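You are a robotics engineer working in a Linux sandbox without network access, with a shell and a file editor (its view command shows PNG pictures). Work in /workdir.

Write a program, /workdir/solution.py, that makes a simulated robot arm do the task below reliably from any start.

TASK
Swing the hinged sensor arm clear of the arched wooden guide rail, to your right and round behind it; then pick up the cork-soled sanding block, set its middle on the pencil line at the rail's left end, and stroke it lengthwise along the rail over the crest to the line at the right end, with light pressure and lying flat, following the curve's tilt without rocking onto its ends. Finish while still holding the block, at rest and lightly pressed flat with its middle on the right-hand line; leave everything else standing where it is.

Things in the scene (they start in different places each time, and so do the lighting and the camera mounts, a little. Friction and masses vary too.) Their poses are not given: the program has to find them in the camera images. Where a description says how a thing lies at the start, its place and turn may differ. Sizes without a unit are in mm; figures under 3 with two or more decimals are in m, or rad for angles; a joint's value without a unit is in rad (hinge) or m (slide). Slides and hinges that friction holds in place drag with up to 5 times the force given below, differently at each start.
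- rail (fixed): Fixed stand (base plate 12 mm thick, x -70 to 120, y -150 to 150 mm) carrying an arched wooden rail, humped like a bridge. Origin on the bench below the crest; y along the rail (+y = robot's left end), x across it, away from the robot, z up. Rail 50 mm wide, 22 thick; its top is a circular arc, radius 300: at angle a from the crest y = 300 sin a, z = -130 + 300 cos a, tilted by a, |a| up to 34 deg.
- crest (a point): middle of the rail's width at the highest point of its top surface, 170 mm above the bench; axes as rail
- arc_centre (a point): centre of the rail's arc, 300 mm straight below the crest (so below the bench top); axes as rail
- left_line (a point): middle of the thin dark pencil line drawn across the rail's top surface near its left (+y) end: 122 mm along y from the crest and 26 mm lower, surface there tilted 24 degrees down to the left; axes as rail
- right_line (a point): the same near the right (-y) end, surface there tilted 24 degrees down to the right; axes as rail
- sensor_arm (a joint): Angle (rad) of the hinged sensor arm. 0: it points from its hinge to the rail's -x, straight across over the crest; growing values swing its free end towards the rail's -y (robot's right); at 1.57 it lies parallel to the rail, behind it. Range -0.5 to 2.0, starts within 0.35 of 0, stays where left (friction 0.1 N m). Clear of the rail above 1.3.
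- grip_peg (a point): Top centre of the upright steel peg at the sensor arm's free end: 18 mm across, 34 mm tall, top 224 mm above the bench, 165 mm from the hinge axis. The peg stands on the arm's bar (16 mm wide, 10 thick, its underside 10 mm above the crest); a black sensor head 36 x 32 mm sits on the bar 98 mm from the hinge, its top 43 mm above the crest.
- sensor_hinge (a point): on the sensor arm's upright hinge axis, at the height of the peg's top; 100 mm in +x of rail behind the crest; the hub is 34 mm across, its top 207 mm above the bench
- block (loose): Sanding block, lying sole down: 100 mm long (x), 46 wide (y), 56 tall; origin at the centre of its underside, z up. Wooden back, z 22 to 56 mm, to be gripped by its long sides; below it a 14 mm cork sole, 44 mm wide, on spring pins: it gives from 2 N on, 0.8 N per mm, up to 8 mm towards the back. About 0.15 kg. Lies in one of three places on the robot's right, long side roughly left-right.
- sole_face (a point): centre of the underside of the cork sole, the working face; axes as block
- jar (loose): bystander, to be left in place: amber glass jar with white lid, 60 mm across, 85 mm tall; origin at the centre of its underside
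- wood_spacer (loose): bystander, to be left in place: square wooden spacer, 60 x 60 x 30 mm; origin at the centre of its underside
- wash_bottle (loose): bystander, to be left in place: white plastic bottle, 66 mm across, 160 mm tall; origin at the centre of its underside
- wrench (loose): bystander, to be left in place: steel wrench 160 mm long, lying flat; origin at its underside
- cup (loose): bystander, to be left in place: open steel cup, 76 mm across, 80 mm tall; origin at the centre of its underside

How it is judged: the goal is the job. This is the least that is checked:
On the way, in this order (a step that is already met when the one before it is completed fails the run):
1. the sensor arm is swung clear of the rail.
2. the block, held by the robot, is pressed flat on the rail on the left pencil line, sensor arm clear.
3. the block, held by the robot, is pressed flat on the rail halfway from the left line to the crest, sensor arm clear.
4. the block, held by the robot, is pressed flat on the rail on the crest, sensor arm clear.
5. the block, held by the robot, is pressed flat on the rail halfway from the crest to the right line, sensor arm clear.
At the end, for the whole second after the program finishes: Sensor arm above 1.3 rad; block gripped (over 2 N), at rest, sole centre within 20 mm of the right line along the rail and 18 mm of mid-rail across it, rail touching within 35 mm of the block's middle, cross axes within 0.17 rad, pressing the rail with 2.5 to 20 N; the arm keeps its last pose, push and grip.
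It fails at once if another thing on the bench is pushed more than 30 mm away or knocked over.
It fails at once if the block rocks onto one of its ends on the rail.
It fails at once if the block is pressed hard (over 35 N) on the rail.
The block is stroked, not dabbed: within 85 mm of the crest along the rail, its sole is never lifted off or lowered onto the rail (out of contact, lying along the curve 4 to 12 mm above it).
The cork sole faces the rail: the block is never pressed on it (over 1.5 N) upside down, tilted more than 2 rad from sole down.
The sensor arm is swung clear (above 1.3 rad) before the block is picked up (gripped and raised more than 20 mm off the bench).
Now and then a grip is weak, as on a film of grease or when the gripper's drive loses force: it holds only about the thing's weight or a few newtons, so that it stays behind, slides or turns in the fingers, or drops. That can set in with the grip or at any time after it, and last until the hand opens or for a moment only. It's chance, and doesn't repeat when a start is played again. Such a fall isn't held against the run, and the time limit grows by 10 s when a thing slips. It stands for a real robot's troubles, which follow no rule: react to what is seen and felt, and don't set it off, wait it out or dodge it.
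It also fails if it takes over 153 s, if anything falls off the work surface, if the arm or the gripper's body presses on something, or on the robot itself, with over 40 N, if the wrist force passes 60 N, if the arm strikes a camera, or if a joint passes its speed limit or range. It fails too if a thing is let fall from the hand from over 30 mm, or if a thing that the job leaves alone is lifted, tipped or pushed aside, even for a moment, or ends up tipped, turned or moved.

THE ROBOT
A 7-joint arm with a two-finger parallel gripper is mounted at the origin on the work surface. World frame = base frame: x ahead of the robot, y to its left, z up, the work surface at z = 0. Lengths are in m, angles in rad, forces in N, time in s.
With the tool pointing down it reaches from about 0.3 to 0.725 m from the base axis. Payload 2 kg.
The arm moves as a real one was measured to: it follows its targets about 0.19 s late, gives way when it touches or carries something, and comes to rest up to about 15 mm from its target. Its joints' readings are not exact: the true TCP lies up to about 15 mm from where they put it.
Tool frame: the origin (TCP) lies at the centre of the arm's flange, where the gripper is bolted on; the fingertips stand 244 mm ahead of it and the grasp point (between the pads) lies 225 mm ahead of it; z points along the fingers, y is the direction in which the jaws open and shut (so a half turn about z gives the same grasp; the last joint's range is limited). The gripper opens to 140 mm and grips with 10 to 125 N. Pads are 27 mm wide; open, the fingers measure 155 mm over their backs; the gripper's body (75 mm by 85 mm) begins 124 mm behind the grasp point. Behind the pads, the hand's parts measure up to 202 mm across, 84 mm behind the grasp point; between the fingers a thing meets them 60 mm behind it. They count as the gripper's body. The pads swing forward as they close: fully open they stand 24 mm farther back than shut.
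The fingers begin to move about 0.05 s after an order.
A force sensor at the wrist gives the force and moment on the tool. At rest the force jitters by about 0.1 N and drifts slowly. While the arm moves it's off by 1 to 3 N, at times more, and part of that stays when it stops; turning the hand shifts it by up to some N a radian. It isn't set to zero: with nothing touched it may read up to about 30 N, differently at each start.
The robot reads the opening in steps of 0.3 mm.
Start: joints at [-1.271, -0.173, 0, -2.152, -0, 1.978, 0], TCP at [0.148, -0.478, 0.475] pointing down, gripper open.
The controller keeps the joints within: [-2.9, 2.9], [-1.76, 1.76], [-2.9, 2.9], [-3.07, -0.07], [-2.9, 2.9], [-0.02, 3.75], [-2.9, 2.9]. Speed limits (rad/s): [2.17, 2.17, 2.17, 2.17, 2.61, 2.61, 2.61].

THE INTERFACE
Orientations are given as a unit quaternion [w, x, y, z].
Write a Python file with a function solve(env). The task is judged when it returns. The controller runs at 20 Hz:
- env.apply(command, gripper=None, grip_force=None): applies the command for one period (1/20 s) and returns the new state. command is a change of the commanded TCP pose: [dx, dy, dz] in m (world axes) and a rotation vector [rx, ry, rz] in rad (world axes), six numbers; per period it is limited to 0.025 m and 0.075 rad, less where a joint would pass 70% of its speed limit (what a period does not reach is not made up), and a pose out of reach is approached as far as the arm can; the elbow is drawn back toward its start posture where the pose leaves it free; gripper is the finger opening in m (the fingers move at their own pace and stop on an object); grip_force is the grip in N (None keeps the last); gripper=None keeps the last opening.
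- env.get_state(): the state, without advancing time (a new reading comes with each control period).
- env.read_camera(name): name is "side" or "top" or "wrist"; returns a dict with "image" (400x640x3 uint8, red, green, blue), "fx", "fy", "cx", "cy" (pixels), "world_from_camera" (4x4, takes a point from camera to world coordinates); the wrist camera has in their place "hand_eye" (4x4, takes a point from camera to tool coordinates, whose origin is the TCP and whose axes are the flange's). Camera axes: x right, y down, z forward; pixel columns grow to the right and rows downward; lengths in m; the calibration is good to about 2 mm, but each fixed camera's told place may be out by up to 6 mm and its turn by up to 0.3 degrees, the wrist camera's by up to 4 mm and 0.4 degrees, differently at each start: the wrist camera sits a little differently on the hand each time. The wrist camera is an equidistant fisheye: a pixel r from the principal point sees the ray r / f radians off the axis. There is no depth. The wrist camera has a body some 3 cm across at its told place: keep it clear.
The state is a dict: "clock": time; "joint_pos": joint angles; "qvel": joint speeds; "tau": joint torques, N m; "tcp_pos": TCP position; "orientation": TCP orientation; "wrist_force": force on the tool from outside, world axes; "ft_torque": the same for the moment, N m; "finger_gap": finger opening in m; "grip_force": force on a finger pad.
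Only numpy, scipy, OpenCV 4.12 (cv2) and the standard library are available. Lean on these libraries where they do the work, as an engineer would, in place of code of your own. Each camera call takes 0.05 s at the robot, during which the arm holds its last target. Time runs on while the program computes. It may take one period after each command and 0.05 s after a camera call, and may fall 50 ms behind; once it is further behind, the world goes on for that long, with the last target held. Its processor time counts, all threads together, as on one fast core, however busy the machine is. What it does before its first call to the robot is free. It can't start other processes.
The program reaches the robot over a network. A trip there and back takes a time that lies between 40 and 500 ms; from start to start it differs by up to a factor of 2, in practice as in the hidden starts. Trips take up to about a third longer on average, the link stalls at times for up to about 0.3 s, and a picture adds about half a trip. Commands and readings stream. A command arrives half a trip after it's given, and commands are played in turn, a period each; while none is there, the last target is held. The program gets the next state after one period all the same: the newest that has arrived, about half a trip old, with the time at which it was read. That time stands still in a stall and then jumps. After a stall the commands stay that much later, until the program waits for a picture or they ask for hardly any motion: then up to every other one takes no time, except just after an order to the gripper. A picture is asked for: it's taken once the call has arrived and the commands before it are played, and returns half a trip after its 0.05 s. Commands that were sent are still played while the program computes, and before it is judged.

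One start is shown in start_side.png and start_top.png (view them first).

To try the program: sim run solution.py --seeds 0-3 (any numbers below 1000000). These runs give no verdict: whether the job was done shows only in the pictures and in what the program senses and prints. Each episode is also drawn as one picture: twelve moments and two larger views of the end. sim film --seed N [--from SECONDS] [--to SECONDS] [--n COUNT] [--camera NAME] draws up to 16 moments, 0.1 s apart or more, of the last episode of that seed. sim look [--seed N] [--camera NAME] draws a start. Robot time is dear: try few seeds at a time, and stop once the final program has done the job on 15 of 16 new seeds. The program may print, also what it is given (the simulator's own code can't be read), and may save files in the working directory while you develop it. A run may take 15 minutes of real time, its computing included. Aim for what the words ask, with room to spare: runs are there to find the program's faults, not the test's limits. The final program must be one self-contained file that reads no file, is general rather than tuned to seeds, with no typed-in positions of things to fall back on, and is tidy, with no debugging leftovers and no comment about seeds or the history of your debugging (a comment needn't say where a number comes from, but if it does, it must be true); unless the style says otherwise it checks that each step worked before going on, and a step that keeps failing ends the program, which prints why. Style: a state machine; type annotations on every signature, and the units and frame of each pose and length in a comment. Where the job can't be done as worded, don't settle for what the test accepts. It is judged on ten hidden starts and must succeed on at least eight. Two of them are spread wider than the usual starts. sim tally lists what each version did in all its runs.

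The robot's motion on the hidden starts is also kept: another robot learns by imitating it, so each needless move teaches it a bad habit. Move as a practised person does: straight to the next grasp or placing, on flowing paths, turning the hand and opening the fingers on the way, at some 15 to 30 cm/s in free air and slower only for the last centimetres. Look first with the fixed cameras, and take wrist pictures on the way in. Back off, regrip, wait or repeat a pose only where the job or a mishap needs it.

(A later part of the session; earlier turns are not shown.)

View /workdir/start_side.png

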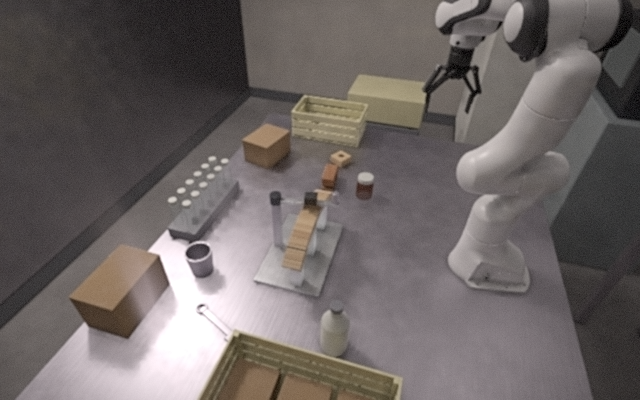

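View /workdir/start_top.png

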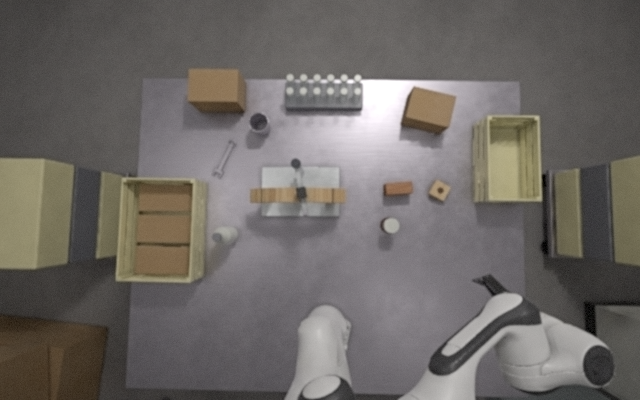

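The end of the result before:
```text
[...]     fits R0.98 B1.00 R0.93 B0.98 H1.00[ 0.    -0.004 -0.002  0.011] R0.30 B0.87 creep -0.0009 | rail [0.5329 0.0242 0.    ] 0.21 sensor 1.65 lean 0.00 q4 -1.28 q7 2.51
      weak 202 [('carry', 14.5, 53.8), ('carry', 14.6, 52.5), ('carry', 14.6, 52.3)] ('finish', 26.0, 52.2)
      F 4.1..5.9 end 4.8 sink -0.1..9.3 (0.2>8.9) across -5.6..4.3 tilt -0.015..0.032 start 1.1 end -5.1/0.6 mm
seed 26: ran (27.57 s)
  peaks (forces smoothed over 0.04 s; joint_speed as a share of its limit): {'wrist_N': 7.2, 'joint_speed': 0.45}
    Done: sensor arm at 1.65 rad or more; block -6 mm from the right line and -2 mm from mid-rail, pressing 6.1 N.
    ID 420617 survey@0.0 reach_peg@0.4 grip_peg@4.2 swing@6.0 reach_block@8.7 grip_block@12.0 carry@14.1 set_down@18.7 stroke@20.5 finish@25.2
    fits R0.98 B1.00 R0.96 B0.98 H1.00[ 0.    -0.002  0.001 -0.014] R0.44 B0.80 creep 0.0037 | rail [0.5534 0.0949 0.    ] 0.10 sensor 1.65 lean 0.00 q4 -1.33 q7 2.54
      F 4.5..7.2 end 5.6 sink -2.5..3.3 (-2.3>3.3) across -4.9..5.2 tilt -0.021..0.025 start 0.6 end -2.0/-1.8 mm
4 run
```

```bash
cd /workdir; sim run solution.py --seeds 100-107 | grep -v printed:
```

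```text
seed 100: ran (27.0 s, 0.07 s of it while the program computed)
  peaks (forces smoothed over 0.04 s; joint_speed as a share of its limit): {'wrist_N': 8.44, 'joint_speed': 0.49}
    Done: sensor arm at 1.66 rad or more; block -1 mm from the right line and +3 mm from mid-rail, pressing 4.6 N.
seed 101: ran (28.0 s, 0.05 s of it while the program computed)
  peaks (forces smoothed over 0.04 s; joint_speed as a share of its limit): {'wrist_N': 7.07, 'joint_speed': 0.45}
    Done: sensor arm at 1.65 rad or more; block -3 mm from the right line and -1 mm from mid-rail, pressing 6.2 N.
seed 102: ran (28.22 s, 0.05 s of it while the program computed)
  peaks (forces smoothed over 0.04 s; joint_speed as a share of its limit): {'wrist_N': 8.25, 'joint_speed': 0.49}
    Done: sensor arm at 1.65 rad or more; block +2 mm from the right line and +2 mm from mid-rail, pressing 6.5 N.
seed 103: ran (26.7 s)
  peaks (forces smoothed over 0.04 s; joint_speed as a share of its limit): {'wrist_N': 7.4, 'joint_speed': 0.46}
    Done: sensor arm at 1.65 rad or more; block -4 mm from the right line and -1 mm from mid-rail, pressing 6.8 N.
seed 104: ran (29.18 s)
  peaks (forces smoothed over 0.04 s; joint_speed as a share of its limit): {'wrist_N': 8.78, 'joint_speed': 0.49}
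    Done: sensor arm at 1.65 rad or more; block -2 mm from the right line and +3 mm from mid-rail, pressing 6.3 N.
seed 105: ran (29.17 s)
  peaks (forces smoothed over 0.04 s; joint_speed as a share of its limit): {'wrist_N': 9.57, 'joint_speed': 0.49}
    Done: sensor arm at 1.66 rad or more; block -3 mm from the right line and +1 mm from mid-rail, pressing 6.1 N.
seed 106: ran (30.06 s)
  peaks (forces smoothed over 0.04 s; joint_speed as a share of its limit): {'wrist_N': 9.06, 'joint_speed': 0.49}
    Done: sensor arm at 1.65 rad or more; block -4 mm from the right line and -0 mm from mid-rail, pressing 7.8 N.
seed 107: ran (34.71 s, 0.05 s of it while the program computed)
  peaks (forces smoothed over 0.04 s; joint_speed as a share of its limit): {'wrist_N': 8.4, 'joint_speed': 0.49}
    the grip gave way on the way to the rail; next: PUT_BACK
    Done: sensor arm at 1.65 rad or more; block -1 mm from the right line and -1 mm from mid-rail, pressing 7.0 N.
seed 100 drawn, picture: /workdir/pics/film_53_100.png
seed 101 drawn, picture: /workdir/pics/film_53_101.png
seed 102 drawn, picture: /workdir/pics/film_53_102.png
seed 103 drawn, picture: /workdir/pics/film_53_103.png
seed 104 drawn, picture: /workdir/pics/film_53_104.png
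seed 105 drawn, picture: /workdir/pics/film_53_105.png
seed 106 drawn, picture: /workdir/pics/film_53_106.png
seed 107 drawn, picture: /workdir/pics/film_53_107.png
8 run
```

```bash
cd /workdir; sim run solution.py --seeds 108-115 | grep -v printed:; python3 - <<'E'
import cv2,glob,numpy as np
for n,rg in (('e1',range(100,108)),('e2',range(108,116))):
    ims=[]
    for s in rg:
        im=cv2.imread(glob.glob(f'pics/film_*_{s}.png')[0])[675:]
        t=np.hstack([im[30:330,140:480],cv2.resize(im[90:290,730:1130],None,fx=1.5,fy=1.5)]);cv2.putText(t,str(s),(5,20),0,.7,(0,255,255),2);ims.append(t)
    cv2.imwrite(f'dev/{n}.png',np.vstack([np.hstack(ims[i:i+2]) for i in range(0,8,2)]))
E
```

View /workdir/dev/e1.png

View /workdir/dev/e2.png

```text
seed 108: ran (29.0 s)
  peaks (forces smoothed over 0.04 s; joint_speed as a share of its limit): {'wrist_N': 7.98, 'joint_speed': 0.55}
    Done: sensor arm at 1.66 rad or more; block +3 mm from the right line and +0 mm from mid-rail, pressing 5.9 N.
seed 109: ran (27.77 s, 0.05 s of it while the program computed)
  peaks (forces smoothed over 0.04 s; joint_speed as a share of its limit): {'wrist_N': 8.83, 'joint_speed': 0.5}
    Done: sensor arm at 1.65 rad or more; block -1 mm from the right line and +1 mm from mid-rail, pressing 7.2 N.
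seed 110: ran (29.44 s, 0.05 s of it while the program computed)
  peaks (forces smoothed over 0.04 s; joint_speed as a share of its limit): {'wrist_N': 7.08, 'joint_speed': 0.47}
    Done: sensor arm at 1.65 rad or more; block -5 mm from the right line and +2 mm from mid-rail, pressing 4.8 N.
seed 111: ran (28.67 s, 0.05 s of it while the program computed)
  peaks (forces smoothed over 0.04 s; joint_speed as a share of its limit): {'wrist_N': 7.75, 'joint_speed': 0.49}
    Done: sensor arm at 1.65 rad or more; block -6 mm from the right line and -2 mm from mid-rail, pressing 6.7 N.
seed 112: ran (27.5 s, 0.05 s of it while the program computed)
  peaks (forces smoothed over 0.04 s; joint_speed as a share of its limit): {'wrist_N': 9.19, 'joint_speed': 0.49}
    Done: sensor arm at 1.66 rad or more; block -0 mm from the right line and +0 mm from mid-rail, pressing 5.6 N.
seed 113: ran (27.23 s)
  peaks (forces smoothed over 0.04 s; joint_speed as a share of its limit): {'wrist_N': 6.12, 'joint_speed': 0.46}
    Done: sensor arm at 1.64 rad or more; block -3 mm from the right line and +2 mm from mid-rail, pressing 6.9 N.
seed 114: ran (28.79 s, 0.08 s of it while the program computed)
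  peaks (forces smoothed over 0.04 s; joint_speed as a share of its limit): {'wrist_N': 8.61, 'joint_speed': 0.47}
    Done: sensor arm at 1.64 rad or more; block -5 mm from the right line and +0 mm from mid-rail, pressing 7.2 N.
seed 115: ran (28.74 s, 0.05 s of it while the program computed)
  peaks (forces smoothed over 0.04 s; joint_speed as a share of its limit): {'wrist_N': 6.54, 'joint_speed': 0.46}
    Done: sensor arm at 1.64 rad or more; block -6 mm from the right line and -2 mm from mid-rail, pressing 7.0 N.
seed 108 drawn, picture: /workdir/pics/film_61_108.png
seed 109 drawn, picture: /workdir/pics/film_61_109.png
seed 110 drawn, picture: /workdir/pics/film_61_110.png
seed 111 drawn, picture: /workdir/pics/film_61_111.png
seed 112 drawn, picture: /workdir/pics/film_61_112.png
seed 113 drawn, picture: /workdir/pics/film_61_113.png
seed 114 drawn, picture: /workdir/pics/film_61_114.png
seed 115 drawn, picture: /workdir/pics/film_61_115.png
8 run
```

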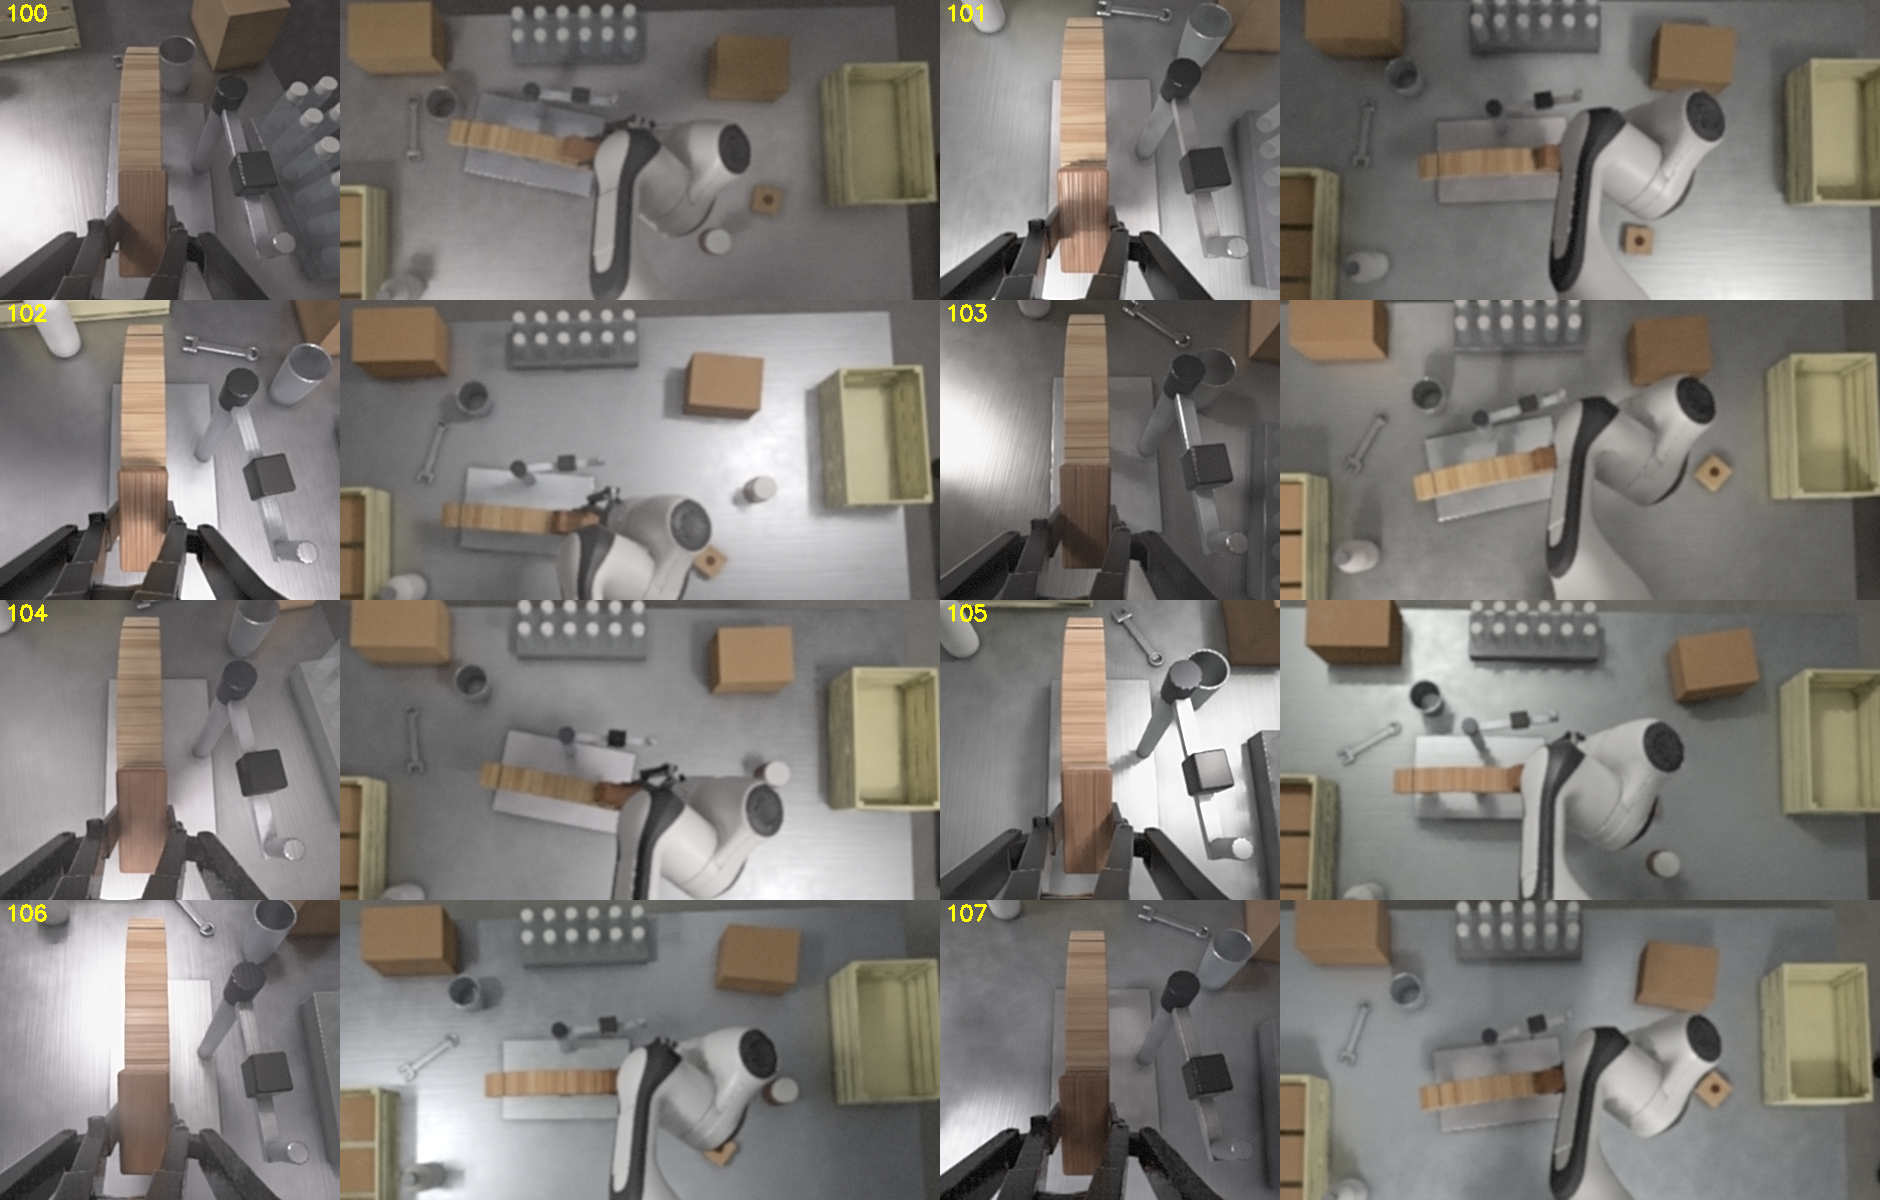

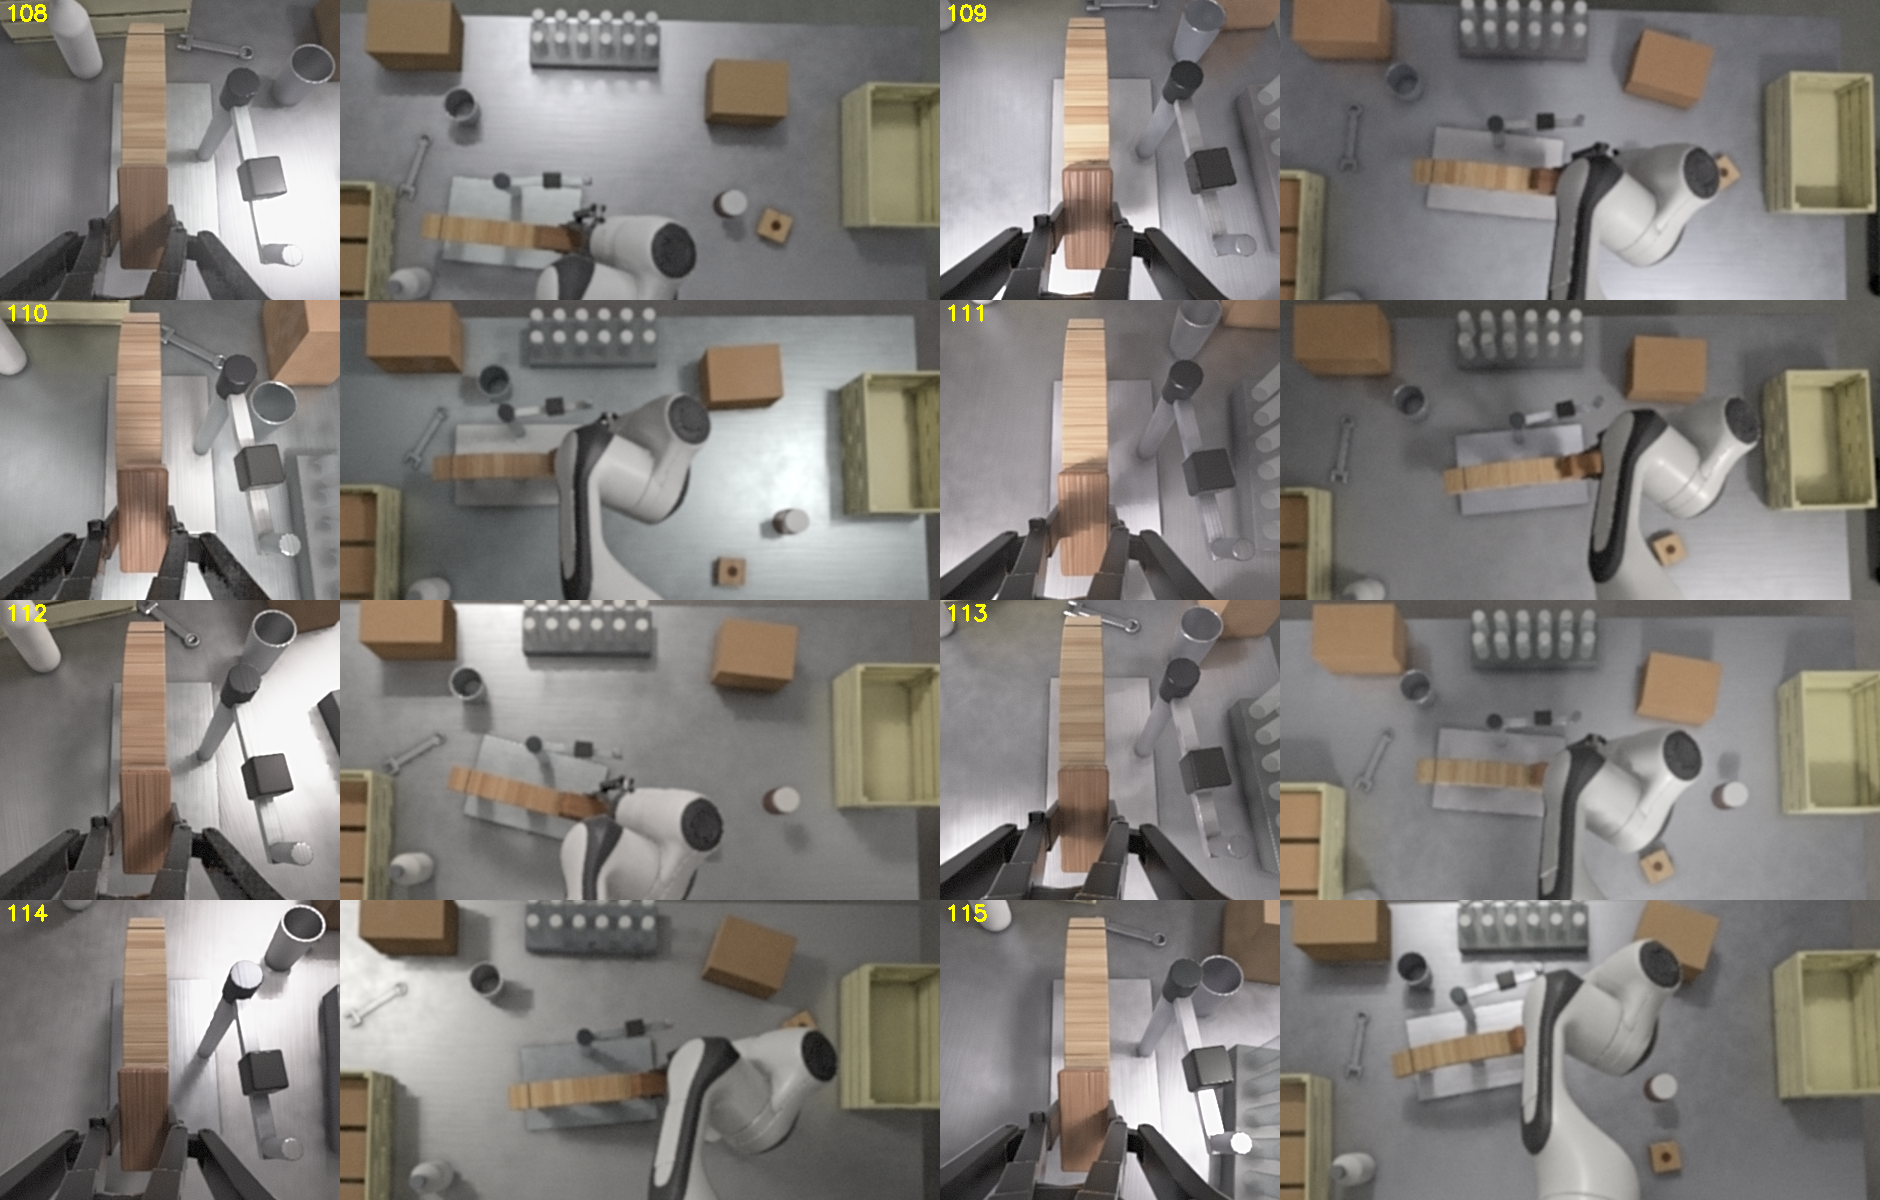

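```bash
cd /workdir; python3 - <<'E'
import cv2,glob,numpy as np
ims=[]
for s in range(100,116):
    im=cv2.imread(glob.glob(f'pics/film_*_{s}.png')[0]);a=im[0:225,0:300];b=im[450:675,900:1200]
    g=lambda x:cv2.cvtColor(x,cv2.COLOR_BGR2GRAY)
    t=cv2.resize(np.dstack([g(a),g(a),g(b)])[55:215,40:230],None,fx=2.4,fy=2.4,interpolation=cv2.INTER_CUBIC);cv2.putText(t,str(s),(5,20),0,.7,(0,255,255),2);ims.append(t)
cv2.imwrite('dev/e1.png',np.vstack([np.hstack(ims[i:i+4]) for i in range(0,16,4)]))
E
sim film --seed 107 --from 13 --to 33 --n 16 --camera wrist; sim tally | tail -8; python3 - <<'E'
import ast
t=ast.parse(open('/workdir/solution.py').read())
print([f.name for f in ast.walk(t) if isinstance(f,ast.FunctionDef) and (f.returns is None or any(a.annotation is None and a.arg!='self' for a in f.args.args))])
E
grep -n -i -e seed -e debug -e "open(" solution.py
```

View /workdir/dev/e1.png

```text
picture: /workdir/pics/part_1_107.png
version 5, dev/logged.py: 6 runs, on seeds 2-7; peak wrist force 10 N, highest fall 1 mm, largest shift of a thing to be left alone 0 mm
version 6, dev/logged.py: 8 runs, on seeds 8-15; peak wrist force 9 N, highest fall 0 mm, largest shift of a thing to be left alone 0 mm
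version 7, dev/logged.py: 2 runs, on seeds 16-17; peak wrist force 9 N, highest fall 0 mm, largest shift of a thing to be left alone 0 mm
version 8, dev/logged.py: 2 runs, on seeds 18-19; peak wrist force 8 N, highest fall 0 mm, largest shift of a thing to be left alone 0 mm
version 9, dev/logged.py: 1 runs, on seeds 20; peak wrist force 7 N, highest fall 3 mm, largest shift of a thing to be left alone 0 mm
version 10, dev/logged.py: 2 runs, on seeds 21-22; peak wrist force 9 N, highest fall 88 mm, largest shift of a thing to be left alone 0 mm
version 11, dev/logged.py: 4 runs, on seeds 23-26; peak wrist force 9 N, highest fall 0 mm, largest shift of a thing to be left alone 0 mm
version 12, solution.py as it stands: 16 runs, on seeds 100-115; peak wrist force 10 N, highest fall 0 mm, largest shift of a thing to be left alone 0 mm
[]
```

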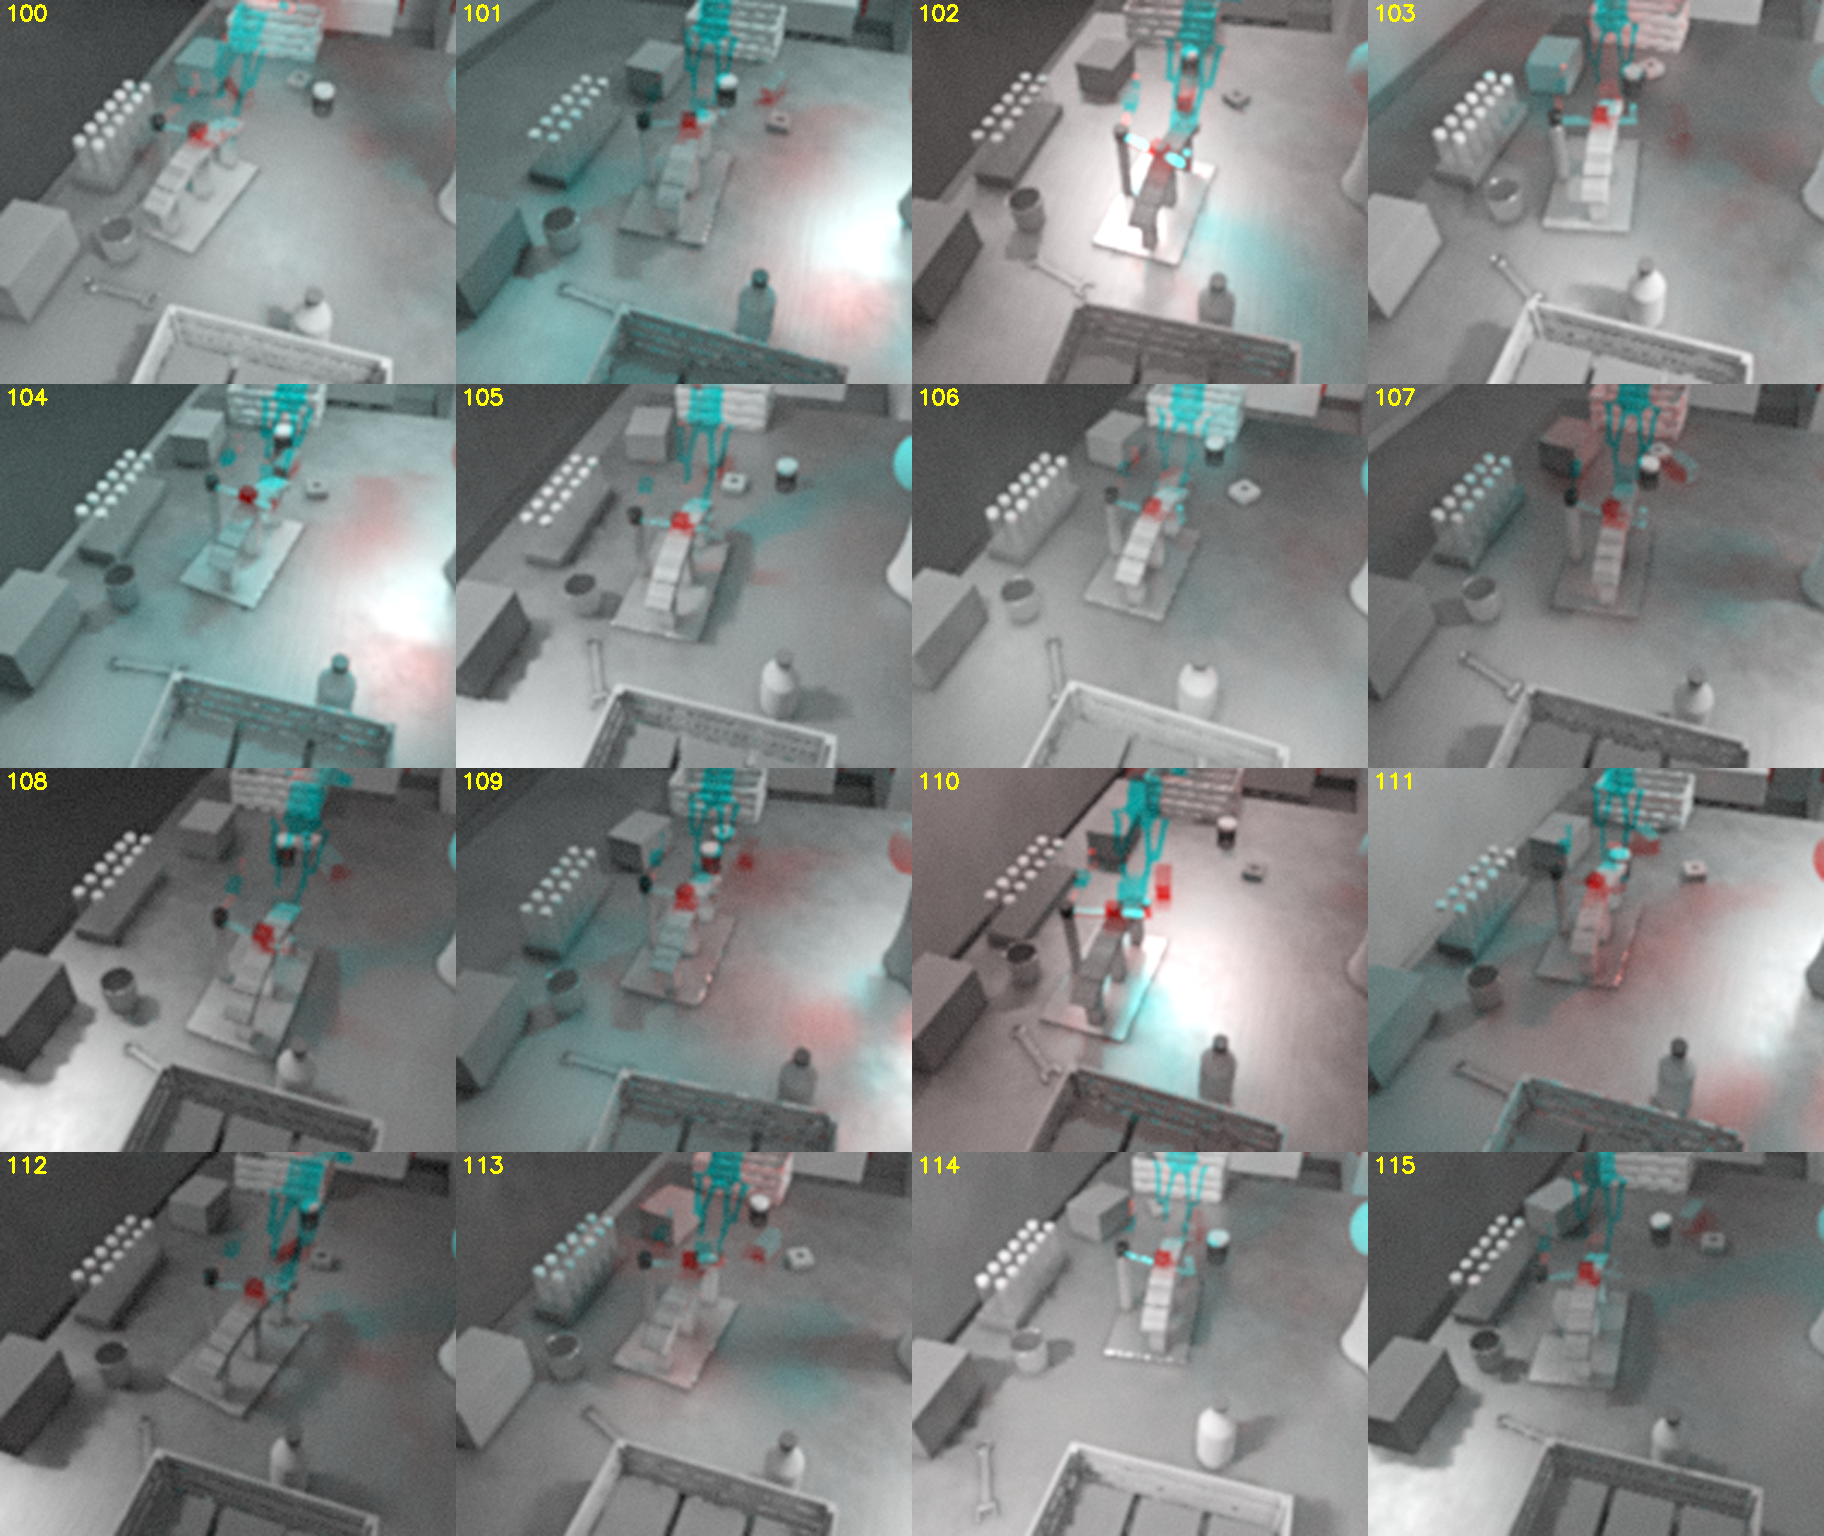

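View /workdir/pics/part_1_107.png

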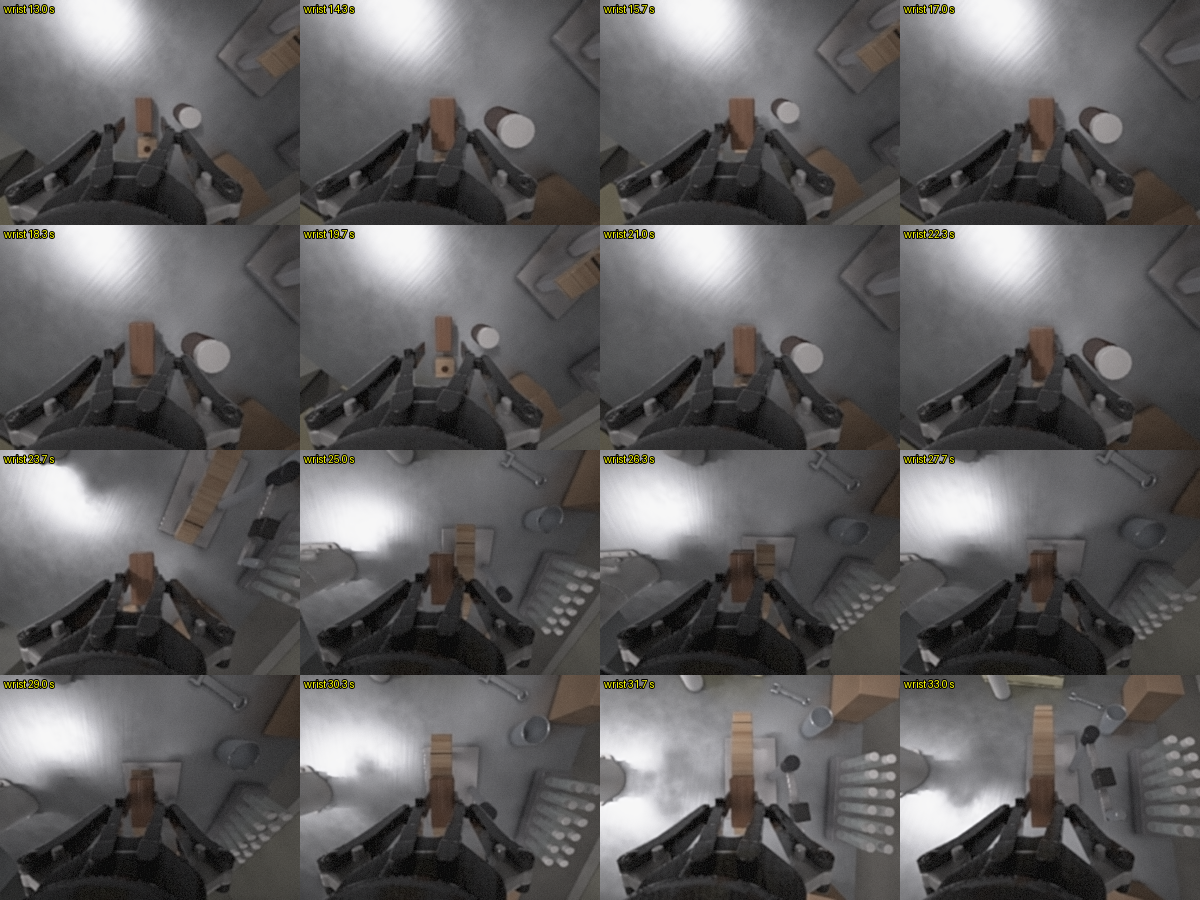

